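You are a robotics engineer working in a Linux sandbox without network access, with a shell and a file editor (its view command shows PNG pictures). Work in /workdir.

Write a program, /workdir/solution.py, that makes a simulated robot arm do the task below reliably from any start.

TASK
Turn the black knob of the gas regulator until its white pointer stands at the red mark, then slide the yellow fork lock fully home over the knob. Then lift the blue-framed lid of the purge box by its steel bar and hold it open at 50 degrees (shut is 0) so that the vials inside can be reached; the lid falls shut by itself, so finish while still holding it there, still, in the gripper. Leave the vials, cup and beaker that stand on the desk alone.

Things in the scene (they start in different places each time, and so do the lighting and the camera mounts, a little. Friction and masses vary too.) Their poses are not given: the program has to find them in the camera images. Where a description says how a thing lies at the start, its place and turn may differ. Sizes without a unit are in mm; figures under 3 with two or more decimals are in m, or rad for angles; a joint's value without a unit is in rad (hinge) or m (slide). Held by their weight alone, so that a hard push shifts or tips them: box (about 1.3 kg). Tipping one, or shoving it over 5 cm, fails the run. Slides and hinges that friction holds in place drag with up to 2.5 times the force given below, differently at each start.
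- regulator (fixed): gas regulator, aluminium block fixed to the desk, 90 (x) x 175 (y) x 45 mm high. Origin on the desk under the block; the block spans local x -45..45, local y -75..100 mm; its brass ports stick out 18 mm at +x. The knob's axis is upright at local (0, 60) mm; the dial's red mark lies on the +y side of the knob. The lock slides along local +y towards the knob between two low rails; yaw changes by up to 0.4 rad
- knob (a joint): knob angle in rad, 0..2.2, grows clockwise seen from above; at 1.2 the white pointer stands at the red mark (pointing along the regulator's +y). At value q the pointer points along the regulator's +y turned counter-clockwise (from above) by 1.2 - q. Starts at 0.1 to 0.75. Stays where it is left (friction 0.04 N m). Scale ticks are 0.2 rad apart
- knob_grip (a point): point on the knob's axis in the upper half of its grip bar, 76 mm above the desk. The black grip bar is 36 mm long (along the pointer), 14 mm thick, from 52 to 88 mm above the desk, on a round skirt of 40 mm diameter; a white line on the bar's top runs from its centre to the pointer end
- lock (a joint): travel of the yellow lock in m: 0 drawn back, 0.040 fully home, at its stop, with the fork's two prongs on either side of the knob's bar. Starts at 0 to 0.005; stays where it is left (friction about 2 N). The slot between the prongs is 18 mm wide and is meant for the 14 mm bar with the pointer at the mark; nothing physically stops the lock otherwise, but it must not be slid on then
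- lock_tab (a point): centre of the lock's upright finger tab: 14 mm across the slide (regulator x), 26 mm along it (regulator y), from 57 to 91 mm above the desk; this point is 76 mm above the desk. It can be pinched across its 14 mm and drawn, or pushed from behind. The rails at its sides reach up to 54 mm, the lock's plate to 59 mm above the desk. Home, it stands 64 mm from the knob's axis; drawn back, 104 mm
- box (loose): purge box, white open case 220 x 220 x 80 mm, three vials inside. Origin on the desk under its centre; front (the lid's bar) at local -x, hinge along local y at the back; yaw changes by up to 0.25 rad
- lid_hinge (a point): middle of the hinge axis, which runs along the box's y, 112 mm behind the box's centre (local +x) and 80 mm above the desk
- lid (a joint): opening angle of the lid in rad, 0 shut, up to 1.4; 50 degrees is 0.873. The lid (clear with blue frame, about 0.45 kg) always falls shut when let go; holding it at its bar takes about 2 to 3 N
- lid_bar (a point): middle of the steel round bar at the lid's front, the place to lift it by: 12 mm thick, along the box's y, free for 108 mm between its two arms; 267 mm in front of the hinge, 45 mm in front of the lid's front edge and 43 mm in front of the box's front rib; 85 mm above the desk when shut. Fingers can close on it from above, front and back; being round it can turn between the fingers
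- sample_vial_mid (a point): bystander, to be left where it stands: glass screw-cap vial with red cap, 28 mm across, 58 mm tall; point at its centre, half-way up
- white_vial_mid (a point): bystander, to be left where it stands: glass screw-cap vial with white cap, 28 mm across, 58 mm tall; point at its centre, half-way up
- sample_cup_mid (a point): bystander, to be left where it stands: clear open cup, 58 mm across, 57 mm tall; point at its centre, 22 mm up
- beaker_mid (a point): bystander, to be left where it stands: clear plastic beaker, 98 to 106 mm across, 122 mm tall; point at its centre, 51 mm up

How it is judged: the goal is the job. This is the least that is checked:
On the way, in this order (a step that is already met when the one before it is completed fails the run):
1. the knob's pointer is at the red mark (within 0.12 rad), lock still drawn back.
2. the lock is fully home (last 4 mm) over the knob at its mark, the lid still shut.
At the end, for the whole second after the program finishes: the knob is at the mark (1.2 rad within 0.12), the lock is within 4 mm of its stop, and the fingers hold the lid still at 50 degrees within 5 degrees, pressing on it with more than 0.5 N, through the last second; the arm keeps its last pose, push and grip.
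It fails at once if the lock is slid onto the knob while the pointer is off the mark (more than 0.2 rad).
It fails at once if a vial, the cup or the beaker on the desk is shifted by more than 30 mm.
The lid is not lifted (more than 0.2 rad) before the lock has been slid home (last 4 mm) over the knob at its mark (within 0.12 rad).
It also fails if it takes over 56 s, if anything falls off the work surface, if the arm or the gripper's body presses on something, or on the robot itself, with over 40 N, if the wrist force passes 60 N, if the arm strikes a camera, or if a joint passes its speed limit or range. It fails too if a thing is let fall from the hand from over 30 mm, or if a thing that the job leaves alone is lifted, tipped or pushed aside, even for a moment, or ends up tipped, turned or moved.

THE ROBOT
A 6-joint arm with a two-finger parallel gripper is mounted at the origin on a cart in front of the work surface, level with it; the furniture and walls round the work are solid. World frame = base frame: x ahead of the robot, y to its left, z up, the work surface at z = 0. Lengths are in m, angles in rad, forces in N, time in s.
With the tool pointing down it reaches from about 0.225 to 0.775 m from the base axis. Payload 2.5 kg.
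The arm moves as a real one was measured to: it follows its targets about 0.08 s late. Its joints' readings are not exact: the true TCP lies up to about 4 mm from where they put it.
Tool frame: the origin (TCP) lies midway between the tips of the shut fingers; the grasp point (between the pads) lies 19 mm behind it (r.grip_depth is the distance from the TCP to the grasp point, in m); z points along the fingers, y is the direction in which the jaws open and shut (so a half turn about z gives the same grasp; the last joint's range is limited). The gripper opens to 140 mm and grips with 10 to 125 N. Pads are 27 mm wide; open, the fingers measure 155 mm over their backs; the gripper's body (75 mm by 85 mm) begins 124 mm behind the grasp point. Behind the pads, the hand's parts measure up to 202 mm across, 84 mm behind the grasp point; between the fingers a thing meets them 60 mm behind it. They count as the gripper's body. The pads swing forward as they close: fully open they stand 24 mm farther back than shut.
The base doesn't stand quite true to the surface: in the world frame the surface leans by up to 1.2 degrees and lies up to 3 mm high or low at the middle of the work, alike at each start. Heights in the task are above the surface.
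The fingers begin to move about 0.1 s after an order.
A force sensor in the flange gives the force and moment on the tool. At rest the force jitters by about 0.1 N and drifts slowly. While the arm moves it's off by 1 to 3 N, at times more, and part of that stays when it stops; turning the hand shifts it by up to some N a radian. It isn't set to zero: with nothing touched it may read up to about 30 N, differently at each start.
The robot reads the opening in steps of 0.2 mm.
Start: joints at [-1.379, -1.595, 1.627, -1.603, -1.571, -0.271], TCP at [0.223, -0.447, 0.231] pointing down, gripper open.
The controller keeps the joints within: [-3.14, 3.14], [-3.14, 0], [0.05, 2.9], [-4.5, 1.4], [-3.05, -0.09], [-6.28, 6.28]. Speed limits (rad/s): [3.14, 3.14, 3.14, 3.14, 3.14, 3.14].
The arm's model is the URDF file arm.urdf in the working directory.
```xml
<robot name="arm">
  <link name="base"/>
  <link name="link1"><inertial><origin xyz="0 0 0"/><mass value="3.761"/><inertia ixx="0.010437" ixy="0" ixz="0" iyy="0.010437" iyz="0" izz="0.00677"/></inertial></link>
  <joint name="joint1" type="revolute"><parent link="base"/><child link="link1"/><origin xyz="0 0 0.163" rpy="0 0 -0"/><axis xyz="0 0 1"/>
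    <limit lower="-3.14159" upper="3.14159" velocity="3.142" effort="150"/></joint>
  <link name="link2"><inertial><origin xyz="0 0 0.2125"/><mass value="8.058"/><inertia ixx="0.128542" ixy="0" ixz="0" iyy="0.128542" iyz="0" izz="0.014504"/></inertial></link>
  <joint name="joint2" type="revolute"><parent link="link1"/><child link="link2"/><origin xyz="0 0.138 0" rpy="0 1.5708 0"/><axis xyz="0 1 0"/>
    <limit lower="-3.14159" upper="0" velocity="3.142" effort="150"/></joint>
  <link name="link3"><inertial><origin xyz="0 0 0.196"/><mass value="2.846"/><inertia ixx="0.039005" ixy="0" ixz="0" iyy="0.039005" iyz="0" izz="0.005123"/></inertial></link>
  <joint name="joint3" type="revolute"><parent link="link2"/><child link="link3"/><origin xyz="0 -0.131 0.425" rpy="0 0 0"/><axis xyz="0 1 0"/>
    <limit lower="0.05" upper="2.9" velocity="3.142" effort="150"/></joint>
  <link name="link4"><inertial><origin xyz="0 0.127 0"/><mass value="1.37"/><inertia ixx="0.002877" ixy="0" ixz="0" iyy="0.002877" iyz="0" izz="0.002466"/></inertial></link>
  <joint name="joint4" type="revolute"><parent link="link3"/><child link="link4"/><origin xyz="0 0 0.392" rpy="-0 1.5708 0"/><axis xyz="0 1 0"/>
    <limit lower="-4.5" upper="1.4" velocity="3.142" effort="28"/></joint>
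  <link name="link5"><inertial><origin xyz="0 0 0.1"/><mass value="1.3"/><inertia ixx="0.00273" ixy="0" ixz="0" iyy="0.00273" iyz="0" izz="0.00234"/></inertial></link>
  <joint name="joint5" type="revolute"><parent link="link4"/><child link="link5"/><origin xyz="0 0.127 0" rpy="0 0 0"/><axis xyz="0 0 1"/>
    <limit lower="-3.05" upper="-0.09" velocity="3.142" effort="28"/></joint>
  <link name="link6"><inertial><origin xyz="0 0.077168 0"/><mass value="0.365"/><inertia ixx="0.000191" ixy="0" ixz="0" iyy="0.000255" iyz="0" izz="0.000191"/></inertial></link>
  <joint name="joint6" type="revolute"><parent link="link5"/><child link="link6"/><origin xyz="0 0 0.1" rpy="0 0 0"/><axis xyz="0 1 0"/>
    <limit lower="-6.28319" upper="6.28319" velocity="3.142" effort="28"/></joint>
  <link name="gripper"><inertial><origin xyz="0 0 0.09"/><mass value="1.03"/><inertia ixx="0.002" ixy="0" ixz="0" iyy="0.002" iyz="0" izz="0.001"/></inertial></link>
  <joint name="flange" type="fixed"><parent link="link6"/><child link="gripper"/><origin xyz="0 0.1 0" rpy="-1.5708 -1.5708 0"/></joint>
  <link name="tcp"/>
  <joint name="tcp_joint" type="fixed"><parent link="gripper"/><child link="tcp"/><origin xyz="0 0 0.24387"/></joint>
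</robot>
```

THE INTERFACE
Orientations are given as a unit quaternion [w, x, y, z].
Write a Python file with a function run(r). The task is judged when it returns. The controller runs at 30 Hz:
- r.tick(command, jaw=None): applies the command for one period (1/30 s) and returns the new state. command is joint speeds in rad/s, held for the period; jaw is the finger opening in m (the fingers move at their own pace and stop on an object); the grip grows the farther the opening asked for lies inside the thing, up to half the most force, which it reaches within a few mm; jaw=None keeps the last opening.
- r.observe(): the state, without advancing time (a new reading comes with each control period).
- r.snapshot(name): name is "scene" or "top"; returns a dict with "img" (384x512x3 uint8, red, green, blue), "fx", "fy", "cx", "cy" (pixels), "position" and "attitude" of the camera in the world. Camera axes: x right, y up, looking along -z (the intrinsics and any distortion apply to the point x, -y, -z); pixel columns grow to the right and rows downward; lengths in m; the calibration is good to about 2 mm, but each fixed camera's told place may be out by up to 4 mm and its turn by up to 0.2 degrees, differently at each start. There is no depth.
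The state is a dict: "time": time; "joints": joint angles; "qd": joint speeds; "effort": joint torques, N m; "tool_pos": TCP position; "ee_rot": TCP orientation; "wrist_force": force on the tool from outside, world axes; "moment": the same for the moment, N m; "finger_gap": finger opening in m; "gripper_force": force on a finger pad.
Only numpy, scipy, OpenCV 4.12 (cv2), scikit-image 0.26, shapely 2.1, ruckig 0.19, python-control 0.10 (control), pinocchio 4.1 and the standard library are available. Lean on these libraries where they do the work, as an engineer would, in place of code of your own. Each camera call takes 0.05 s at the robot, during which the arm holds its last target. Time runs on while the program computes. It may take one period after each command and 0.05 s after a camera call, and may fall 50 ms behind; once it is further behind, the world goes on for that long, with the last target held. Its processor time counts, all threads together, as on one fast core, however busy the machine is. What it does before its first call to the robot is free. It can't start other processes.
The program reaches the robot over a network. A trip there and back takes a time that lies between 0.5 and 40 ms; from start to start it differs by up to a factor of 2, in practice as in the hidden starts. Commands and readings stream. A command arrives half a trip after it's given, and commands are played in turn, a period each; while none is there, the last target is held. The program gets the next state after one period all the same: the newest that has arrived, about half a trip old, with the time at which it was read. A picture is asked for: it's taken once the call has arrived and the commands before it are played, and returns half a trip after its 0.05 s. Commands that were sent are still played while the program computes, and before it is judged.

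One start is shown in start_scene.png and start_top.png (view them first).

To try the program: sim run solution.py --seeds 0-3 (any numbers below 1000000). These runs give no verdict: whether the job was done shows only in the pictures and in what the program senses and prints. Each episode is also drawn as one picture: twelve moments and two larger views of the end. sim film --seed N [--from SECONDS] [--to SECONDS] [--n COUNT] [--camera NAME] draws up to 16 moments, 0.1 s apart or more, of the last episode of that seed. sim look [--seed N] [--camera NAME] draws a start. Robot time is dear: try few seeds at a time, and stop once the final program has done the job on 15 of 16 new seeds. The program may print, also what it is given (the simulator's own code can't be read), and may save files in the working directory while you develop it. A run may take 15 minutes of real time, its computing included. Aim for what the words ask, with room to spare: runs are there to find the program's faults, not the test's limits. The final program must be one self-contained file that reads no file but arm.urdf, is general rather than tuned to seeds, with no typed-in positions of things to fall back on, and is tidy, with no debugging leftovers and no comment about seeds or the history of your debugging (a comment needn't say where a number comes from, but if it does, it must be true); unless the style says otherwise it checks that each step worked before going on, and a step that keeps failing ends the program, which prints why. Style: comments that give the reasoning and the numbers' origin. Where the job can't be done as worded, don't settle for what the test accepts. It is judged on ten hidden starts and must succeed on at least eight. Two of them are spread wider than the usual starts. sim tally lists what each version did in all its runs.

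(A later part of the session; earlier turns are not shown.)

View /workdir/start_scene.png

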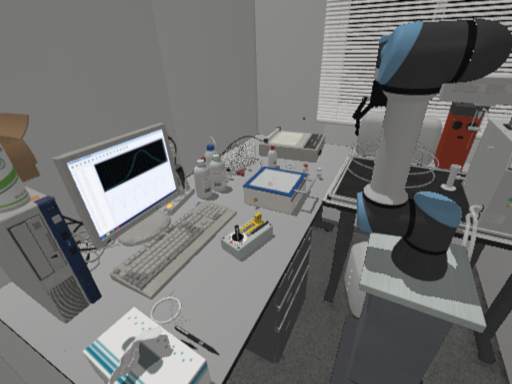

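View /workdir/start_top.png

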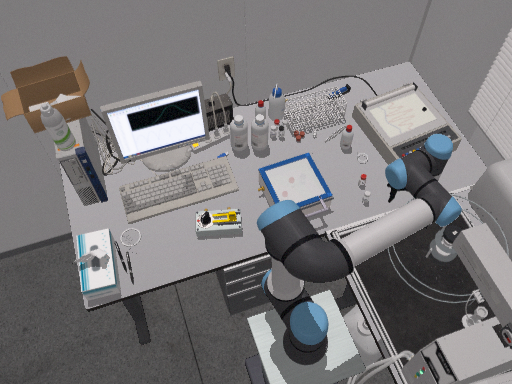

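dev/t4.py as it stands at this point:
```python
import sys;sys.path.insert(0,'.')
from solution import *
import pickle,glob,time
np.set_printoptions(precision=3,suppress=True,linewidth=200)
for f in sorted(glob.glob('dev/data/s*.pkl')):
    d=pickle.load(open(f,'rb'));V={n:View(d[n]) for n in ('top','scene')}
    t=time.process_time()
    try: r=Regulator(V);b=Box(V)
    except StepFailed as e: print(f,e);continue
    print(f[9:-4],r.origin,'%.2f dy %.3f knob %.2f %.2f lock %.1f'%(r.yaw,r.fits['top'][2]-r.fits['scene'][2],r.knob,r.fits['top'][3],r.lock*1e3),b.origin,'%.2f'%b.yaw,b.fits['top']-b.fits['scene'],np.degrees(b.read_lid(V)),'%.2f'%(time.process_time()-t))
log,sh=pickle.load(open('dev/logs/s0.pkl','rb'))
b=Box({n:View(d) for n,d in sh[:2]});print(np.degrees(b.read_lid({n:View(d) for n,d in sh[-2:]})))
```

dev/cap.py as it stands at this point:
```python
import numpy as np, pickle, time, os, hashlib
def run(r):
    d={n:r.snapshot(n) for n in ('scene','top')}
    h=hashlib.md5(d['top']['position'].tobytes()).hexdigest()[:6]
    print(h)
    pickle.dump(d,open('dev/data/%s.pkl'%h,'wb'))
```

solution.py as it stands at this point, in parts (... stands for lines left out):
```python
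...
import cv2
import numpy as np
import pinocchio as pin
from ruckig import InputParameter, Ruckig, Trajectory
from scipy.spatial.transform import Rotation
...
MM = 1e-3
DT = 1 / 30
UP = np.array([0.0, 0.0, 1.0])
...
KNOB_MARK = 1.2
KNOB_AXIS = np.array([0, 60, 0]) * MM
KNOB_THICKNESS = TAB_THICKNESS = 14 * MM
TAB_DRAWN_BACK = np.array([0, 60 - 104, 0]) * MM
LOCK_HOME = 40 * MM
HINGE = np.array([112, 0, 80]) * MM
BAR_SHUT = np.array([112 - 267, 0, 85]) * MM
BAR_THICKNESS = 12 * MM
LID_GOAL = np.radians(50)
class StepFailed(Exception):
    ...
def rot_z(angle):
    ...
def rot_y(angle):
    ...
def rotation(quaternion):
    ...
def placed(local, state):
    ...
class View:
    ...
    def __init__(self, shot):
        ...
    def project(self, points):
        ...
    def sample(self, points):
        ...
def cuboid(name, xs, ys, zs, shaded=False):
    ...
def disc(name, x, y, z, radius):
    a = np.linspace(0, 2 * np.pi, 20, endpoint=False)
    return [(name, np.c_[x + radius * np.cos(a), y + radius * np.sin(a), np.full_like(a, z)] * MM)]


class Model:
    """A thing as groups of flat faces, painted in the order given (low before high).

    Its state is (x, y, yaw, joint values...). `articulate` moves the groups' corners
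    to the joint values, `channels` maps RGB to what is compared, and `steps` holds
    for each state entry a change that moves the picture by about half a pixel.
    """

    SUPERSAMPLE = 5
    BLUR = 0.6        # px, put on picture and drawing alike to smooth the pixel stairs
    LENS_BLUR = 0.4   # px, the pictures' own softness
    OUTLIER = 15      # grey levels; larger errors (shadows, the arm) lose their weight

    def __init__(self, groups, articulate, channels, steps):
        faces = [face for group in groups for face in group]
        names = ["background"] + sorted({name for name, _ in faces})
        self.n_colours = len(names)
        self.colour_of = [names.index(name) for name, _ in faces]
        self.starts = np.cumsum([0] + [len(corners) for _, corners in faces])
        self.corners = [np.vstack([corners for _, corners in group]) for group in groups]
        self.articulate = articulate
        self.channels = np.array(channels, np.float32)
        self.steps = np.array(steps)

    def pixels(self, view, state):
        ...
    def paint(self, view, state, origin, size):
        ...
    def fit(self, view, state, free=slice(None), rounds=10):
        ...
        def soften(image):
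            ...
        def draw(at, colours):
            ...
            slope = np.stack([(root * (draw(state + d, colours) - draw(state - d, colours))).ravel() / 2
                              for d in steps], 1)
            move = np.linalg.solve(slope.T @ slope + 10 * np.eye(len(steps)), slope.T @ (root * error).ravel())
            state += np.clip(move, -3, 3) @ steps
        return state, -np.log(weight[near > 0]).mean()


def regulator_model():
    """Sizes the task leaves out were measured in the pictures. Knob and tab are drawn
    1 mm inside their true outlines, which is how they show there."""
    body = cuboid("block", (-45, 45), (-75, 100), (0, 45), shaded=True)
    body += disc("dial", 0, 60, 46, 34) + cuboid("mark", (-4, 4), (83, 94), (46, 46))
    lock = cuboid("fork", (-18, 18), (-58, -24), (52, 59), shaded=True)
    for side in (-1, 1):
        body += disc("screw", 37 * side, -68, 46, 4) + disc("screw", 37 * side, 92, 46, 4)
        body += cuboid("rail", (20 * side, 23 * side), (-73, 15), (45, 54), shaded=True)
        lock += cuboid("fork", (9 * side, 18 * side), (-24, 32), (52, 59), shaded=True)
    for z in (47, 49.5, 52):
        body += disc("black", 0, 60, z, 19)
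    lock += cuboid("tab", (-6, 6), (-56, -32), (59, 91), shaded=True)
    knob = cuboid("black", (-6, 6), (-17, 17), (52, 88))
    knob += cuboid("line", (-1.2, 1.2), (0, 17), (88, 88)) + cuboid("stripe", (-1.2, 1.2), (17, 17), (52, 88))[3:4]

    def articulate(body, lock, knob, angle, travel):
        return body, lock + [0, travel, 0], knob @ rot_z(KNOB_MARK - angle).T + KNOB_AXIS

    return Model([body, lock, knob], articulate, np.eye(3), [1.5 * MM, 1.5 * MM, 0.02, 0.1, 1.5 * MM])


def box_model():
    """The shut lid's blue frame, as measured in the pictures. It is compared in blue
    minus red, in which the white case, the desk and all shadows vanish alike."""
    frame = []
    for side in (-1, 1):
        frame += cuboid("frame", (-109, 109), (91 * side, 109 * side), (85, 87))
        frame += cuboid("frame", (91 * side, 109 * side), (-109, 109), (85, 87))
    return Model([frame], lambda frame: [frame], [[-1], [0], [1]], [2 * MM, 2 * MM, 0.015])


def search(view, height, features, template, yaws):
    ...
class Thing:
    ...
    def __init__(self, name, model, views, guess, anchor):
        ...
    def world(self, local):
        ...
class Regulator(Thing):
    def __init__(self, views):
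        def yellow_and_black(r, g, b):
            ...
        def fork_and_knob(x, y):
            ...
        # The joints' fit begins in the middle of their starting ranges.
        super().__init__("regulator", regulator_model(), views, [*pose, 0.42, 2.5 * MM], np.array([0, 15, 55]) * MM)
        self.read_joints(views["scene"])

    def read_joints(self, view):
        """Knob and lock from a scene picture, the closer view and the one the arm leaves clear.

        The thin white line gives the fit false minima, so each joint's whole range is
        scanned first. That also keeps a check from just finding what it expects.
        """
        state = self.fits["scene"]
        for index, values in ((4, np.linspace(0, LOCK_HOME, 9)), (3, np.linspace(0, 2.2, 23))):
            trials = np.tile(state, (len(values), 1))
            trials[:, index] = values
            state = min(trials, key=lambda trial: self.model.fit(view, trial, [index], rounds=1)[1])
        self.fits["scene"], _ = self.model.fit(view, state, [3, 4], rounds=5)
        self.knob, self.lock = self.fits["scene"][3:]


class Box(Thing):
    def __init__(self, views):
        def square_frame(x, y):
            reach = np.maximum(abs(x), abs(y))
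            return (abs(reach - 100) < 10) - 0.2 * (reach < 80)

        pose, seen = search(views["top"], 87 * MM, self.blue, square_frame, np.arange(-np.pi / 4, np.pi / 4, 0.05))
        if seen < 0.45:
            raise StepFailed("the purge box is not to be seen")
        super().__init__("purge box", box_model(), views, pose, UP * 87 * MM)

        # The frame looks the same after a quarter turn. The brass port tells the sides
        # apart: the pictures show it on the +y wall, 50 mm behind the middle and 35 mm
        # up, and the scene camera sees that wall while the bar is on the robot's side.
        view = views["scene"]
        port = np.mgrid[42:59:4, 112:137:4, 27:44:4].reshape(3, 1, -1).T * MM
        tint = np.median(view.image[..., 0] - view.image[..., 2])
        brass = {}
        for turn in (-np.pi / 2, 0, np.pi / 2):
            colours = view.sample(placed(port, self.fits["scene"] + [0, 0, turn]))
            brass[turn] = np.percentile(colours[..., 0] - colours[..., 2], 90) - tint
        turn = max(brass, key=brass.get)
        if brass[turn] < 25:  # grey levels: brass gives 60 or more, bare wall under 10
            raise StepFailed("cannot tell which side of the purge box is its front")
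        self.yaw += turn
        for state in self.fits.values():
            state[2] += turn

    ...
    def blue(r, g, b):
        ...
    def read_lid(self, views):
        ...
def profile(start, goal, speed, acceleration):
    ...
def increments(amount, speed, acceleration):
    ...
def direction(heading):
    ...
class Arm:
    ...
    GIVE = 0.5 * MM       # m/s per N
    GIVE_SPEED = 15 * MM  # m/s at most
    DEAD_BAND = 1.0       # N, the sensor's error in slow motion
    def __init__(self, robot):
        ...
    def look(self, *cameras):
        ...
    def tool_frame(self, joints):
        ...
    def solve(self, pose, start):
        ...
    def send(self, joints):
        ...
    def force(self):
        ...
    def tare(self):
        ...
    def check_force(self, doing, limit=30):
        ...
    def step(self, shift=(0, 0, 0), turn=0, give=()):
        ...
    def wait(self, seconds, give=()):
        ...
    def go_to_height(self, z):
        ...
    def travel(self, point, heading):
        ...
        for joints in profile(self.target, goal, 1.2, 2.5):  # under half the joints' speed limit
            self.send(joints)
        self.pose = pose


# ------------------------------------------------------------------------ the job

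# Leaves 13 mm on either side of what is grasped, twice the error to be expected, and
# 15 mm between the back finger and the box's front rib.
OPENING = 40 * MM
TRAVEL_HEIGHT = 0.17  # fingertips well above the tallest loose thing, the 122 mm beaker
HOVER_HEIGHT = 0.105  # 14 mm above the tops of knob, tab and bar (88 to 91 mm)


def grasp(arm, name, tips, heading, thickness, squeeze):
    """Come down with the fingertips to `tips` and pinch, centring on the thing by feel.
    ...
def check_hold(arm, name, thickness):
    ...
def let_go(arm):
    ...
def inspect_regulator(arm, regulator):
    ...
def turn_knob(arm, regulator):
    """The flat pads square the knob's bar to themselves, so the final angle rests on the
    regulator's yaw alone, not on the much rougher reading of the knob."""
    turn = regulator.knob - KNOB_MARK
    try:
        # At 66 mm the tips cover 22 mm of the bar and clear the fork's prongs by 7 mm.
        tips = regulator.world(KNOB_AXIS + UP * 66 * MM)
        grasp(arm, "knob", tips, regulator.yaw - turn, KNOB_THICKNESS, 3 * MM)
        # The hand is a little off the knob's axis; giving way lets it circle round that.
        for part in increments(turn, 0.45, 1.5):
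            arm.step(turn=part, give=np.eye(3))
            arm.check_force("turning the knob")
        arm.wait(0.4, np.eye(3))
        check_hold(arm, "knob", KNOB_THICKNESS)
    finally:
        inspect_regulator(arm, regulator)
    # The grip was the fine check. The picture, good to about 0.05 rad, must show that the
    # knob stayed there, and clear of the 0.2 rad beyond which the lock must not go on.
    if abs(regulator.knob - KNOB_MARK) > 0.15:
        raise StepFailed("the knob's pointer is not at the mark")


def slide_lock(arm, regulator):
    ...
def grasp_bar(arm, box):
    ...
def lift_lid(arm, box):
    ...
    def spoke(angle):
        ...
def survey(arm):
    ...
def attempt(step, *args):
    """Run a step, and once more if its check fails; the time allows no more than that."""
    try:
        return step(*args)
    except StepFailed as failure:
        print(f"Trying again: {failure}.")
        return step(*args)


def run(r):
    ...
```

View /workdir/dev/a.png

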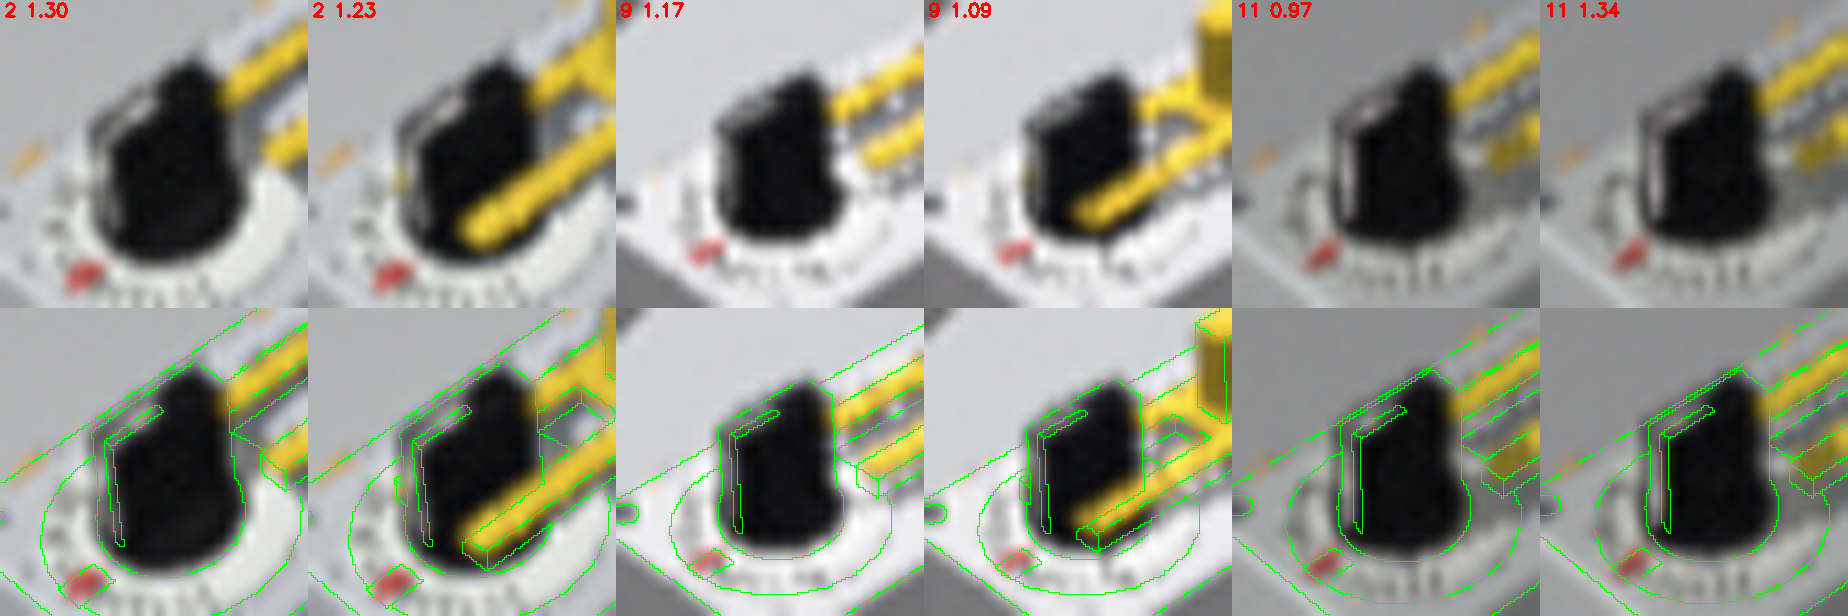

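```bash
cd /workdir; cat > dev/t7.py <<'E'
import sys;sys.path.insert(0,'.')
from solution import *
import pickle,glob,itertools
from multiprocessing import Pool
np.set_printoptions(precision=2,suppress=True,linewidth=220)
cases=[];starts=[]
for f in sorted(glob.glob('dev/logs/s*.pkl')):
    log,sh=pickle.load(open(f,'rb'))
    V={n:View(d) for n,d in sh[:2]};r=Regulator(V)
    cases.append((View(sh[2][1]),r.fits['scene'].copy()))
for f in sorted(glob.glob('dev/data/s*.pkl')):
    d=pickle.load(open(f,'rb'));V={n:View(d[n]) for n in ('top','scene')};r=Regulator(V)
    starts.append([(V[n],r.fits[n].copy()) for n in V])
def km(kw,kl,le,lw,tie,out,blur,sk):
    body=disc('dial',0,60,46,27)
    for z in (47,49.5,52): body+=disc('black',0,60,z,sk)
    knob=cuboid('black',(-kw,kw),(-kl,kl),(52,88))+cuboid('line',(-lw,lw),(0,le),(88,88))+cuboid('line' if tie else 'stripe',(-lw,lw),(le,le),(54,88))[3:4]
    m=Model([body,knob],lambda b,k,a:(b,k@rot_z(KNOB_MARK-a).T+KNOB_AXIS),np.ones((3,1))/3,[1e-3,1e-3,.02,.1]);m.OUTLIER=out;m.BLUR=blur
    return m
def read(m,v,s):
    fits=[m.fit(v,[*s[:3],a],[0,1,3],rounds=5) for a in np.arange(0.1,2.2,0.4)]
    return min(fits,key=lambda f:f[1])[0][3]
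def ev(p):
    m=km(*p)
    e=np.array([read(m,*c)-1.2 for c in cases]);d=np.array([read(m,*a)-read(m,*b) for a,b in starts])
    return p,e,d
with Pool(4) as P:
    for p,e,d in P.imap(ev,[(kw,kl,le,1.2,tie,out,.6,sk) for (kw,kl,le,sk) in ((6,17,17,19),(6,17,18.5,19),(7,18,18.5,20)) for tie in (0,1) for out in (15,40)]):
        print(p,e,'rms %.3f | top-scene rms %.3f max %.2f'%(np.sqrt((e**2).mean()),np.sqrt((d**2).mean()),abs(d).max()))
E
OMP_NUM_THREADS=1 OPENBLAS_NUM_THREADS=1 python3 dev/t7.py
```

```text
(6, 17, 17, 1.2, 0, 15, 0.6, 19) [ 0.1   0.07 -0.    0.11  0.03  0.29] rms 0.136 | top-scene rms 0.092 max 0.21
(6, 17, 17, 1.2, 0, 40, 0.6, 19) [ 0.09  0.05 -0.01  0.14  0.03 -0.01] rms 0.070 | top-scene rms 0.084 max 0.26
(6, 17, 17, 1.2, 1, 15, 0.6, 19) [ 0.1   0.07 -0.    0.12  0.02  0.29] rms 0.137 | top-scene rms 0.131 max 0.25
(6, 17, 17, 1.2, 1, 40, 0.6, 19) [ 0.11  0.05 -0.01  0.14  0.02  0.28] rms 0.138 | top-scene rms 0.125 max 0.28
(6, 17, 18.5, 1.2, 0, 15, 0.6, 19) [ 0.05 -0.   -0.01  0.03  0.02  0.09] rms 0.046 | top-scene rms 0.076 max 0.15
(6, 17, 18.5, 1.2, 0, 40, 0.6, 19) [ 0.06  0.04 -0.02  0.06  0.02  0.1 ] rms 0.056 | top-scene rms 0.075 max 0.20
(6, 17, 18.5, 1.2, 1, 15, 0.6, 19) [ 0.07 -0.01 -0.01  0.04  0.02  0.08] rms 0.048 | top-scene rms 0.103 max 0.18
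(6, 17, 18.5, 1.2, 1, 40, 0.6, 19) [ 0.06  0.04 -0.02  0.07  0.02  0.1 ] rms 0.057 | top-scene rms 0.094 max 0.20
(7, 18, 18.5, 1.2, 0, 15, 0.6, 20) [ 0.11  0.06 -0.04  0.06  0.    0.39] rms 0.171 | top-scene rms 0.222 max 0.53
(7, 18, 18.5, 1.2, 0, 40, 0.6, 20) [ 0.1   0.14 -0.05  0.08  0.    0.4 ] rms 0.184 | top-scene rms 0.193 max 0.43
(7, 18, 18.5, 1.2, 1, 15, 0.6, 20) [ 0.12  0.07 -0.04  0.07 -0.01  0.58] rms 0.246 | top-scene rms 0.223 max 0.53
(7, 18, 18.5, 1.2, 1, 40, 0.6, 20) [ 0.31  0.14 -0.05  0.09 -0.01  0.42] rms 0.225 | top-scene rms 0.199 max 0.40
```

```bash
cd /workdir; python3 - <<'E'
t=open('dev/t7.py').read()
a=t.index('def ev(p)')
t=t[:a]+'''import copy
def gam(v,g):
    v=copy.copy(v);top=np.percentile(v.image,70);v.image=(top*(v.image/top)**g/g**.5).astype(np.float32);return v
def ev(p):
    m=km(*p[1:]);rd=lambda v,s:read(m,gam(v,p[0]),s)
    e=np.array([rd(*c)-1.2 for c in cases]);d=np.array([rd(*a)-rd(*b) for a,b in starts])
    return p,e,d
with Pool(4) as P:
    for p,e,d in P.imap(ev,[(g,kw,kl,le,1.2,0,20,b,sk) for g in (1,1.5,2.2) for (kw,kl,le,sk) in ((5.5,16.5,18.5,18.5),(6,17,18.5,19),(6.7,17.7,18.5,19.7)) for b in (.3,.6)]):
        print(p,e,'rms %.3f | top-scene rms %.3f max %.2f'%(np.sqrt((e**2).mean()),np.sqrt((d**2).mean()),abs(d).max()))
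'''
open('dev/t7.py','w').write(t)
E
OMP_NUM_THREADS=1 OPENBLAS_NUM_THREADS=1 python3 dev/t7.py
```

```text
(1, 5.5, 16.5, 18.5, 1.2, 0, 20, 0.3, 18.5) [ 0.06 -0.    0.01  0.02  0.05  0.03] rms 0.035 | top-scene rms 0.064 max 0.11
(1, 5.5, 16.5, 18.5, 1.2, 0, 20, 0.6, 18.5) [0.07 0.   0.   0.04 0.04 0.04] rms 0.040 | top-scene rms 0.071 max 0.15
(1, 6, 17, 18.5, 1.2, 0, 20, 0.3, 19) [ 0.04 -0.02 -0.01  0.03  0.03  0.05] rms 0.032 | top-scene rms 0.061 max 0.13
(1, 6, 17, 18.5, 1.2, 0, 20, 0.6, 19) [ 0.05 -0.01 -0.01  0.03  0.02 -0.08] rms 0.043 | top-scene rms 0.075 max 0.16
(1, 6.7, 17.7, 18.5, 1.2, 0, 20, 0.3, 19.7) [ 0.05  0.04 -0.03  0.04  0.01 -0.21] rms 0.091 | top-scene rms 0.106 max 0.26
(1, 6.7, 17.7, 18.5, 1.2, 0, 20, 0.6, 19.7) [ 0.08  0.07 -0.03  0.07  0.01  0.13] rms 0.076 | top-scene rms 0.144 max 0.30
(1.5, 5.5, 16.5, 18.5, 1.2, 0, 20, 0.3, 18.5) [0.09 0.01 0.02 0.04 0.08 0.05] rms 0.055 | top-scene rms 0.112 max 0.22
(1.5, 5.5, 16.5, 18.5, 1.2, 0, 20, 0.6, 18.5) [0.08 0.01 0.01 0.05 0.07 0.07] rms 0.054 | top-scene rms 0.106 max 0.27
(1.5, 6, 17, 18.5, 1.2, 0, 20, 0.3, 19) [ 0.05 -0.   -0.    0.02  0.06  0.  ] rms 0.032 | top-scene rms 0.063 max 0.12
(1.5, 6, 17, 18.5, 1.2, 0, 20, 0.6, 19) [ 0.05  0.   -0.01  0.04  0.05 -0.03] rms 0.036 | top-scene rms 0.077 max 0.18
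(1.5, 6.7, 17.7, 18.5, 1.2, 0, 20, 0.3, 19.7) [ 0.05  0.04 -0.03  0.05  0.03 -0.16] rms 0.073 | top-scene rms 0.070 max 0.15
(1.5, 6.7, 17.7, 18.5, 1.2, 0, 20, 0.6, 19.7) [ 0.07  0.05 -0.03  0.08  0.03  0.14] rms 0.077 | top-scene rms 0.132 max 0.30
(2.2, 5.5, 16.5, 18.5, 1.2, 0, 20, 0.3, 18.5) [0.15 0.06 0.03 0.11 0.12 0.11] rms 0.105 | top-scene rms 0.249 max 0.63
(2.2, 5.5, 16.5, 18.5, 1.2, 0, 20, 0.6, 18.5) [0.11 0.03 0.02 0.11 0.11 0.09] rms 0.090 | top-scene rms 0.122 max 0.25
(2.2, 6, 17, 18.5, 1.2, 0, 20, 0.3, 19) [0.06 0.03 0.01 0.04 0.09 0.03] rms 0.052 | top-scene rms 0.115 max 0.24
(2.2, 6, 17, 18.5, 1.2, 0, 20, 0.6, 19) [ 0.06  0.01 -0.    0.06  0.09  0.03] rms 0.052 | top-scene rms 0.096 max 0.23
(2.2, 6.7, 17.7, 18.5, 1.2, 0, 20, 0.3, 19.7) [ 0.05  0.02 -0.02  0.05  0.05 -0.1 ] rms 0.055 | top-scene rms 0.076 max 0.14
(2.2, 6.7, 17.7, 18.5, 1.2, 0, 20, 0.6, 19.7) [-0.08  0.01 -0.03  0.06  0.06 -0.08] rms 0.058 | top-scene rms 0.102 max 0.30
```

```bash
cd /workdir; python3 - <<'E'
t=open('solution.py').read()
def rep(a,b):
    global t
    assert t.count(a)==1,a
    t=t.replace(a,b)
rep("""    BLUR = 0.6        # px, put on picture and drawing alike to smooth the pixel stairs
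""","")
rep("OUTLIER = 15 ","OUTLIER = 20 ")
rep("""    for each state entry a change that moves the picture by about half a pixel.
""","""    for each state entry a change that moves the picture by about half a pixel. `blur`,
    in pixels, is put on picture and drawing alike to smooth the pixel stairs.
""")
rep("channels, steps):","channels, steps, blur=0.6):")
rep("        self.steps = np.array(steps)\n","        self.steps = np.array(steps)\n        self.blur = blur\n")
t=t.replace("self.BLUR","self.blur")
a=t.index("def regulator_model");b=t.index("def box_model")
t=t[:a]+'''# Sizes that the task leaves out were measured in the pictures. Knob and tab are drawn
# about 1 mm inside their true outlines, which is how they show there.

def knob_faces():
    """The skirt, and the grip bar (about its own axis) with its white line on top and end."""
    skirt = [face for z in (47, 49.5, 52) for face in disc("black", 0, 60, z, 19)]
    bar = cuboid("black", (-5.8, 5.8), (-16.8, 16.8), (52, 88))
    bar += cuboid("line", (-1.2, 1.2), (0, 18.5), (88, 88))
    bar += cuboid("stripe", (-1.2, 1.2), (18.5, 18.5), (54, 88))
    return skirt, bar


def turned(bar, angle):
    return bar @ rot_z(KNOB_MARK - angle).T + KNOB_AXIS


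def regulator_model():
    skirt, bar = knob_faces()
    body = cuboid("block", (-45, 45), (-75, 100), (0, 45), shaded=True)
    body += disc("dial", 0, 60, 46, 34) + cuboid("mark", (-4, 4), (83, 94), (46, 46))
    lock = cuboid("fork", (-18, 18), (-58, -24), (52, 59), shaded=True)
    for side in (-1, 1):
        body += disc("screw", 37 * side, -68, 46, 4) + disc("screw", 37 * side, 92, 46, 4)
        body += cuboid("rail", (20 * side, 23 * side), (-73, 15), (45, 54), shaded=True)
        lock += cuboid("fork", (9 * side, 18 * side), (-24, 32), (52, 59), shaded=True)
    lock += cuboid("tab", (-6, 6), (-56, -32), (59, 91), shaded=True)

    def articulate(body, lock, bar, angle, travel):
        return body, lock + [0, travel, 0], turned(bar, angle)

    return Model([body + skirt, lock, bar], articulate, np.eye(3), [1.5 * MM, 1.5 * MM, 0.02, 0.1, 1.5 * MM])


def knob_model():
    """The knob alone, in grey and little blurred. A radian of turn moves its line by only
    5 pixels, so its angle needs a fit that shadows round the block cannot pull aside."""
    skirt, bar = knob_faces()
    return Model([disc("dial", 0, 60, 46, 27) + skirt, bar], lambda base, bar, angle: (base, turned(bar, angle)),
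                 np.full((3, 1), 1 / 3), [1 * MM, 1 * MM, 0.02, 0.1], blur=0.3)


'''+t[b:]
a=t.index("        The thin white line gives");b=t.index("class Box(")
t=t[:a]+'''        Each joint's fit is begun from all over its range. That gets past false minima,
        and keeps a check from just finding what it expects.
        """
        pose, knob = self.fits["scene"][:3], knob_model()
        fits = [knob.fit(view, [*pose, angle], [0, 1, 3], rounds=5) for angle in np.arange(0.1, 2.2, 0.3)]
        self.knob = min(fits, key=lambda fit: fit[1])[0][3]
        fits = [self.model.fit(view, [*pose, self.knob, travel], [4], rounds=4)
                for travel in np.linspace(0, LOCK_HOME, 6)]
        self.lock = min(fits, key=lambda fit: fit[1])[0][4]


'''+t[b:]
rep("""        check_hold(arm, "knob", KNOB_THICKNESS)
    finally""","""        check_hold(arm, "knob", KNOB_THICKNESS)
        # The hand now knows the regulator's place better than the cameras did.
        regulator.origin[:2] += (arm.pose[:3] - tips)[:2]
    finally""")
rep("""# Leaves 13 mm on either side of what is grasped, twice the error to be expected, and
# 15 mm between the back finger and the box's front rib.
OPENING = 40 * MM""","""# Leaves 14 mm on either side of what is grasped, and as much between the back finger and
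# the box's front rib. Cameras and joint readings together may be out by about 10 mm.
OPENING = 42 * MM""")
rep("and once more if its check fails; the time allows no more than that.","and once more if its check fails. Of the 56 s the job takes about 36, a repeat 10.")
open('solution.py','w').write(t)
E
sim run dev/cap.py --seeds 16-47 > dev/cap.log; python3 - <<'E'
import re,os
t=open('dev/cap.log').read()
for s,h in re.findall(r'seed (\d+):.*?printed:\s+(\w+)',t,re.S): os.rename('dev/data/%s.pkl'%h,'dev/data/s%02d.pkl'%int(s))
E
cat >> dev/t4.py <<'E'
for f in sorted(glob.glob('dev/logs/s*.pkl')):
    log,sh=pickle.load(open(f,'rb'));r=Regulator({n:View(d) for n,d in sh[:2]});o=[]
    for n,d in sh[2:]:
        if n=='scene': r.read_joints(View(d));o.append('%.2f/%.1f'%(r.knob,r.lock*1e3))
    print(f,o)
E
sed 's/        turn = max(brass, key=brass.get)/&; print(np.round(sorted(brass.values())),"%.2f"%seen,end=" ")/' solution.py > dev/sol_dbg.py; sed -i 's/from solution import/from sol_dbg import/' dev/t4.py
OMP_NUM_THREADS=1 OPENBLAS_NUM_THREADS=1 python3 dev/t4.py
```

```text
[-3.  3. 84.] 0.89 s00 [0.5   0.297 0.001] -0.18 dy 0.005 knob 0.34 0.32 lock -0.1 [ 0.626 -0.184 -0.   ] 0.19 [ 0.009 -0.002  0.001] 0.0 0.74
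[ 1.  3. 86.] 0.86 s01 [0.559 0.304 0.002] 0.07 dy -0.006 knob 0.43 0.51 lock 2.6 [ 0.577 -0.192 -0.   ] 0.33 [-0.005  0.001 -0.011] 0.0 0.71
[ -3.   3. 110.] 0.86 s02 [ 0.492  0.248 -0.   ] -0.27 dy 0.002 knob 0.29 0.32 lock 4.0 [ 0.547 -0.333 -0.003] -0.75 [ 0.009 -0.014 -0.015] 0.5 0.64
[-5.  5. 80.] 0.91 s03 [0.547 0.284 0.001] 0.51 dy -0.005 knob 0.23 0.22 lock 5.3 [ 0.591 -0.2    0.   ] -0.51 [-0.003  0.001 -0.009] 0.0 0.57
[-6.  3. 91.] 0.89 s04 [0.455 0.206 0.001] 0.01 dy -0.006 knob 0.51 0.55 lock 1.9 [ 0.583 -0.18   0.   ] 0.16 [-0.012  0.004 -0.014] 0.0 0.67
[ -5.   2. 122.] 0.81 s05 [0.481 0.225 0.001] 0.44 dy -0.010 knob 0.27 0.32 lock 1.3 [ 0.534 -0.196  0.001] 0.16 [-0.01   0.005 -0.022] 0.0 0.57
[-2.  2. 92.] 0.79 s06 [0.541 0.262 0.002] -0.44 dy 0.006 knob 0.72 0.65 lock 0.2 [ 0.562 -0.112  0.001] 0.43 [-0.     0.005 -0.005] 0.5 0.67
[-2.  2. 90.] 0.90 s07 [0.54  0.192 0.002] 0.00 dy 0.002 knob 0.64 0.69 lock 2.7 [ 0.576 -0.269 -0.   ] -0.59 [ 0.01  -0.003 -0.014] 0.5 0.62
[-2.  6. 89.] 0.84 s08 [0.517 0.2   0.001] -0.05 dy -0.003 knob 0.15 0.18 lock 2.0 [ 0.577 -0.151  0.001] -0.07 [-0.007  0.005 -0.006] 0.0 0.65
[-25.  -1. 108.] 0.92 s09 [0.508 0.116 0.001] -0.34 dy 0.001 knob 0.26 0.37 lock 4.3 [ 0.562 -0.335 -0.001] 0.23 [ 0.009 -0.005 -0.005] 0.0 0.55
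[-1.  6. 83.] 0.88 s10 [0.468 0.141 0.002] 0.54 dy -0.015 knob 0.25 0.36 lock 5.5 [ 0.609 -0.284  0.   ] -0.11 [-0.001  0.002 -0.006] 0.0 0.58
[-2.  5. 73.] 0.88 s11 [0.468 0.182 0.001] -0.29 dy 0.006 knob 0.71 0.71 lock 4.1 [ 0.554 -0.299 -0.   ] -0.10 [-0.006  0.    -0.008] 0.5 0.62
[-8.  2. 92.] 0.92 s12 [0.55  0.186 0.002] -0.29 dy -0.007 knob 0.67 0.70 lock 3.6 [ 0.574 -0.217  0.002] -0.08 [-0.001  0.006 -0.004] 0.0 0.66
[-2.  6. 90.] 0.87 s13 [0.535 0.142 0.002] 0.28 dy -0.004 knob 0.30 0.30 lock 1.7 [ 0.591 -0.26   0.001] 0.44 [ 0.005  0.002 -0.003] 0.0 0.60
[ 2.  5. 81.] 0.88 s14 [0.533 0.266 0.003] -0.18 dy 0.003 knob 0.17 0.23 lock 3.8 [ 0.595 -0.109  0.002] 0.67 [-0.002  0.006 -0.011] 0.0 0.68
[  2.   5. 113.] 0.77 s15 [0.536 0.257 0.003] 0.44 dy 0.000 knob 0.67 0.67 lock 3.2 [ 0.569 -0.128  0.002] 0.70 [ 0.002  0.005 -0.014] 0.0 0.63
[ -0.   1. 119.] 0.87 s16 [ 0.542  0.187 -0.002] -0.08 dy 0.002 knob 0.13 0.12 lock 5.1 [ 0.555 -0.091 -0.002] 0.37 [ 0.002 -0.007 -0.003] 0.0 0.68
[  1.   4. 108.] 0.78 s17 [0.485 0.14  0.001] 0.47 dy -0.012 knob 0.37 0.37 lock 4.2 [ 0.607 -0.222 -0.001] 0.12 [-0.009  0.    -0.009] 0.0 0.60
[  2.   2. 100.] 0.87 s18 [0.542 0.172 0.003] 0.38 dy -0.004 knob 0.21 0.17 lock 3.6 [ 0.639 -0.144  0.001] 0.23 [ 0.001  0.004 -0.   ] 0.0 0.61
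[-6. -0. 91.] 0.83 s19 [0.542 0.214 0.004] 0.09 dy -0.004 knob 0.66 0.74 lock 3.9 [ 0.548 -0.141  0.003] 0.21 [ 0.002  0.01  -0.015] 0.0 0.60
[-1.  3. 62.] 0.79 s20 [0.428 0.226 0.002] 0.02 dy 0.013 knob 0.22 0.24 lock 0.4 [ 0.571 -0.285  0.001] 0.14 [ 0.002  0.003 -0.002] 0.0 0.64
[-7. -0. 96.] 0.89 s21 [0.445 0.332 0.003] -0.17 dy -0.002 knob 0.77 0.77 lock -1.8 [ 0.572 -0.154  0.003] -0.37 [ 0.003  0.009 -0.012] 0.0 0.66
[-3.  3. 83.] 0.88 s22 [ 0.56   0.087 -0.001] 0.09 dy -0.004 knob 0.50 0.54 lock 6.2 [ 0.585 -0.282 -0.002] -0.31 [ 0.007 -0.01  -0.008] 0.0 0.58
[-8.  1. 87.] 0.82 s23 [0.459 0.232 0.001] 0.13 dy -0.001 knob 0.69 0.69 lock 4.4 [ 0.531 -0.239 -0.001] 0.15 [ 0.004 -0.004 -0.011] 0.0 0.65
[ -4.  -1. 102.] 0.83 s24 [0.438 0.299 0.003] -0.16 dy 0.003 knob 0.61 0.61 lock 3.6 [ 0.551 -0.102  0.003] 0.39 [-0.005  0.01  -0.016] 0.0 0.70
[-1.  3. 73.] 0.83 s25 [0.473 0.104 0.002] -0.50 dy 0.027 knob 0.51 0.49 lock 0.3 [ 0.605 -0.129  0.001] -0.30 [ 0.004  0.002 -0.006] 0.5 0.58
[ -4.   4. 103.] 0.89 s26 [ 0.54   0.314 -0.   ] -0.11 dy -0.002 knob 0.64 0.65 lock 5.5 [ 0.576 -0.155 -0.002] -0.01 [-0.003 -0.007 -0.009] 0.0 0.68
[ -1.   6. 103.] 0.94 s27 [ 0.532  0.344 -0.   ] 0.09 dy 0.001 knob 0.13 0.13 lock 3.5 [ 0.614 -0.192 -0.002] 0.46 [ 0.006 -0.007 -0.003] 0.0 0.68
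[-9.  3. 70.] 0.89 s28 [0.479 0.301 0.003] 0.55 dy -0.005 knob 0.40 0.46 lock 6.0 [ 0.579 -0.129  0.001] 0.12 [ 0.007  0.001 -0.   ] 0.0 0.62
[ -1.   4. 103.] 0.89 s29 [0.448 0.263 0.005] 0.25 dy -0.002 knob 0.18 0.18 lock 5.4 [ 0.645 -0.128  0.004] -0.12 [-0.009  0.014 -0.004] 0.0 0.64
[-8.  6. 63.] 0.89 s30 [ 0.493  0.257 -0.   ] -0.47 dy 0.021 knob 0.32 0.36 lock 2.2 [ 0.569 -0.277 -0.   ] -0.37 [-0.007  0.001 -0.005] 0.0 0.68
[-1. -0. 84.] 0.89 s31 [0.523 0.164 0.003] -0.06 dy 0.014 knob 0.60 0.60 lock 2.8 [ 0.589 -0.216  0.003] -0.03 [ 0.003  0.008 -0.011] 0.0 0.62
[ 4.  7. 91.] 0.93 s32 [0.482 0.154 0.004] -0.36 dy -0.004 knob 0.45 0.59 lock 3.7 [ 0.535 -0.325  0.003] -0.53 [ 0.     0.011 -0.01 ] 0.5 0.64
[-2.  2. 57.] 0.89 s33 [0.52  0.188 0.003] 0.16 dy -0.000 knob 0.37 0.38 lock 2.0 [ 0.56  -0.172  0.002] -0.14 [ 0.004  0.006 -0.002] 0.0 0.63
[-2.  3. 94.] 0.73 s34 [ 0.484  0.205 -0.   ] 0.31 dy -0.008 knob 0.43 0.45 lock 6.3 [ 0.556 -0.183 -0.001] 0.04 [-0.006 -0.002 -0.01 ] 0.0 0.69
[-5.  1. 94.] 0.78 s35 [0.505 0.137 0.005] 0.45 dy 0.003 knob 0.33 0.31 lock 5.9 [ 0.576 -0.148  0.004] 0.12 [-0.003  0.014 -0.008] 0.5 0.61
[ 1.  4. 94.] 0.84 s36 [0.518 0.134 0.   ] 0.34 dy -0.001 knob 0.58 0.56 lock 2.6 [ 0.607 -0.122 -0.   ] -0.27 [-0.003 -0.001 -0.006] 0.0 0.60
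[-2.  6. 72.] 0.88 s37 [0.474 0.13  0.002] 0.21 dy -0.001 knob 0.58 0.60 lock 2.6 [ 0.542 -0.29   0.002] -0.39 [ 0.002  0.005 -0.011] 0.0 0.59
[ -1.   1. 103.] 0.89 s38 [0.546 0.249 0.004] 0.40 dy -0.026 knob 0.42 0.36 lock 2.9 [ 0.598 -0.228  0.003] 0.36 [ 0.004  0.01  -0.01 ] 0.0 0.62
[-4.  2. 86.] 0.92 s39 [0.509 0.183 0.002] 0.50 dy -0.005 knob 0.37 0.42 lock 3.8 [ 0.579 -0.297  0.001] -0.48 [-0.001  0.005 -0.008] 0.0 0.59
[ 2.  3. 96.] 0.86 s40 [ 0.52   0.22  -0.002] -0.35 dy 0.009 knob 0.48 0.55 lock 4.2 [ 0.585 -0.241 -0.003] -0.55 [-0.011 -0.008 -0.014] 0.0 0.66
[-1.  6. 82.] 0.77 s41 [0.465 0.26  0.004] 0.12 dy 0.002 knob 0.51 0.57 lock 3.0 [ 0.584 -0.166  0.003] -0.06 [-0.005  0.01  -0.003] 0.0 0.67
[-12.   1.  92.] 0.82 s42 [0.554 0.207 0.001] -0.04 dy -0.001 knob 0.45 0.50 lock 2.7 [ 0.591 -0.226  0.001] -0.00 [-0.003  0.003 -0.009] 0.0 0.65
[ 1.  2. 90.] 0.86 s43 [0.502 0.283 0.003] 0.13 dy 0.003 knob 0.52 0.56 lock 3.9 [ 0.574 -0.129  0.001] 0.39 [ 0.001  0.004 -0.002] 0.0 0.65
[-0.  6. 73.] 0.83 s44 [0.501 0.166 0.003] 0.04 dy -0.000 knob 0.52 0.59 lock 2.3 [ 0.545 -0.113  0.003] 0.51 [ 0.001  0.008 -0.011] 0.0 0.62
[ -0.   4. 108.] 0.78 s45 [ 0.498  0.245 -0.001] -0.21 dy 0.005 knob 0.11 0.12 lock 2.4 [ 0.529 -0.189 -0.001] 0.34 [ 0.005 -0.003 -0.018] 0.0 0.64
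[-1. -1. 87.] 0.85 s46 [0.503 0.115 0.   ] -0.32 dy 0.002 knob 0.24 0.30 lock 1.3 [ 0.592 -0.177 -0.001] 0.38 [ 0.008 -0.004 -0.006] 0.0 0.64
[-7.  1. 95.] 0.87 s47 [0.541 0.189 0.003] -0.07 dy -0.003 knob 0.19 0.21 lock 3.5 [ 0.559 -0.183  0.003] 0.21 [ 0.002  0.009 -0.008] 0.0 0.63
[-2.  2. 85.] 0.89 49.0
dev/logs/s0.pkl ['1.24/-0.6', '1.24/40.0', '1.24/40.1', '1.25/40.1', '1.24/40.1', '1.24/40.1']
dev/logs/s11.pkl ['1.17/4.2', '1.19/4.1', '1.24/41.1', '1.24/41.1', '1.25/41.2']
dev/logs/s15.pkl ['1.20/3.6', '1.22/40.7', '1.22/40.2', '1.22/40.2']
dev/logs/s2.pkl ['1.21/3.9', '1.22/40.4', '1.22/40.4', '1.22/40.4']
dev/logs/s5.pkl ['1.24/0.8', '1.32/40.1', '1.31/39.6', '1.31/39.6']
dev/logs/s9.pkl ['1.19/3.4', '1.24/40.3', '1.24/40.4', '1.24/40.5']
```

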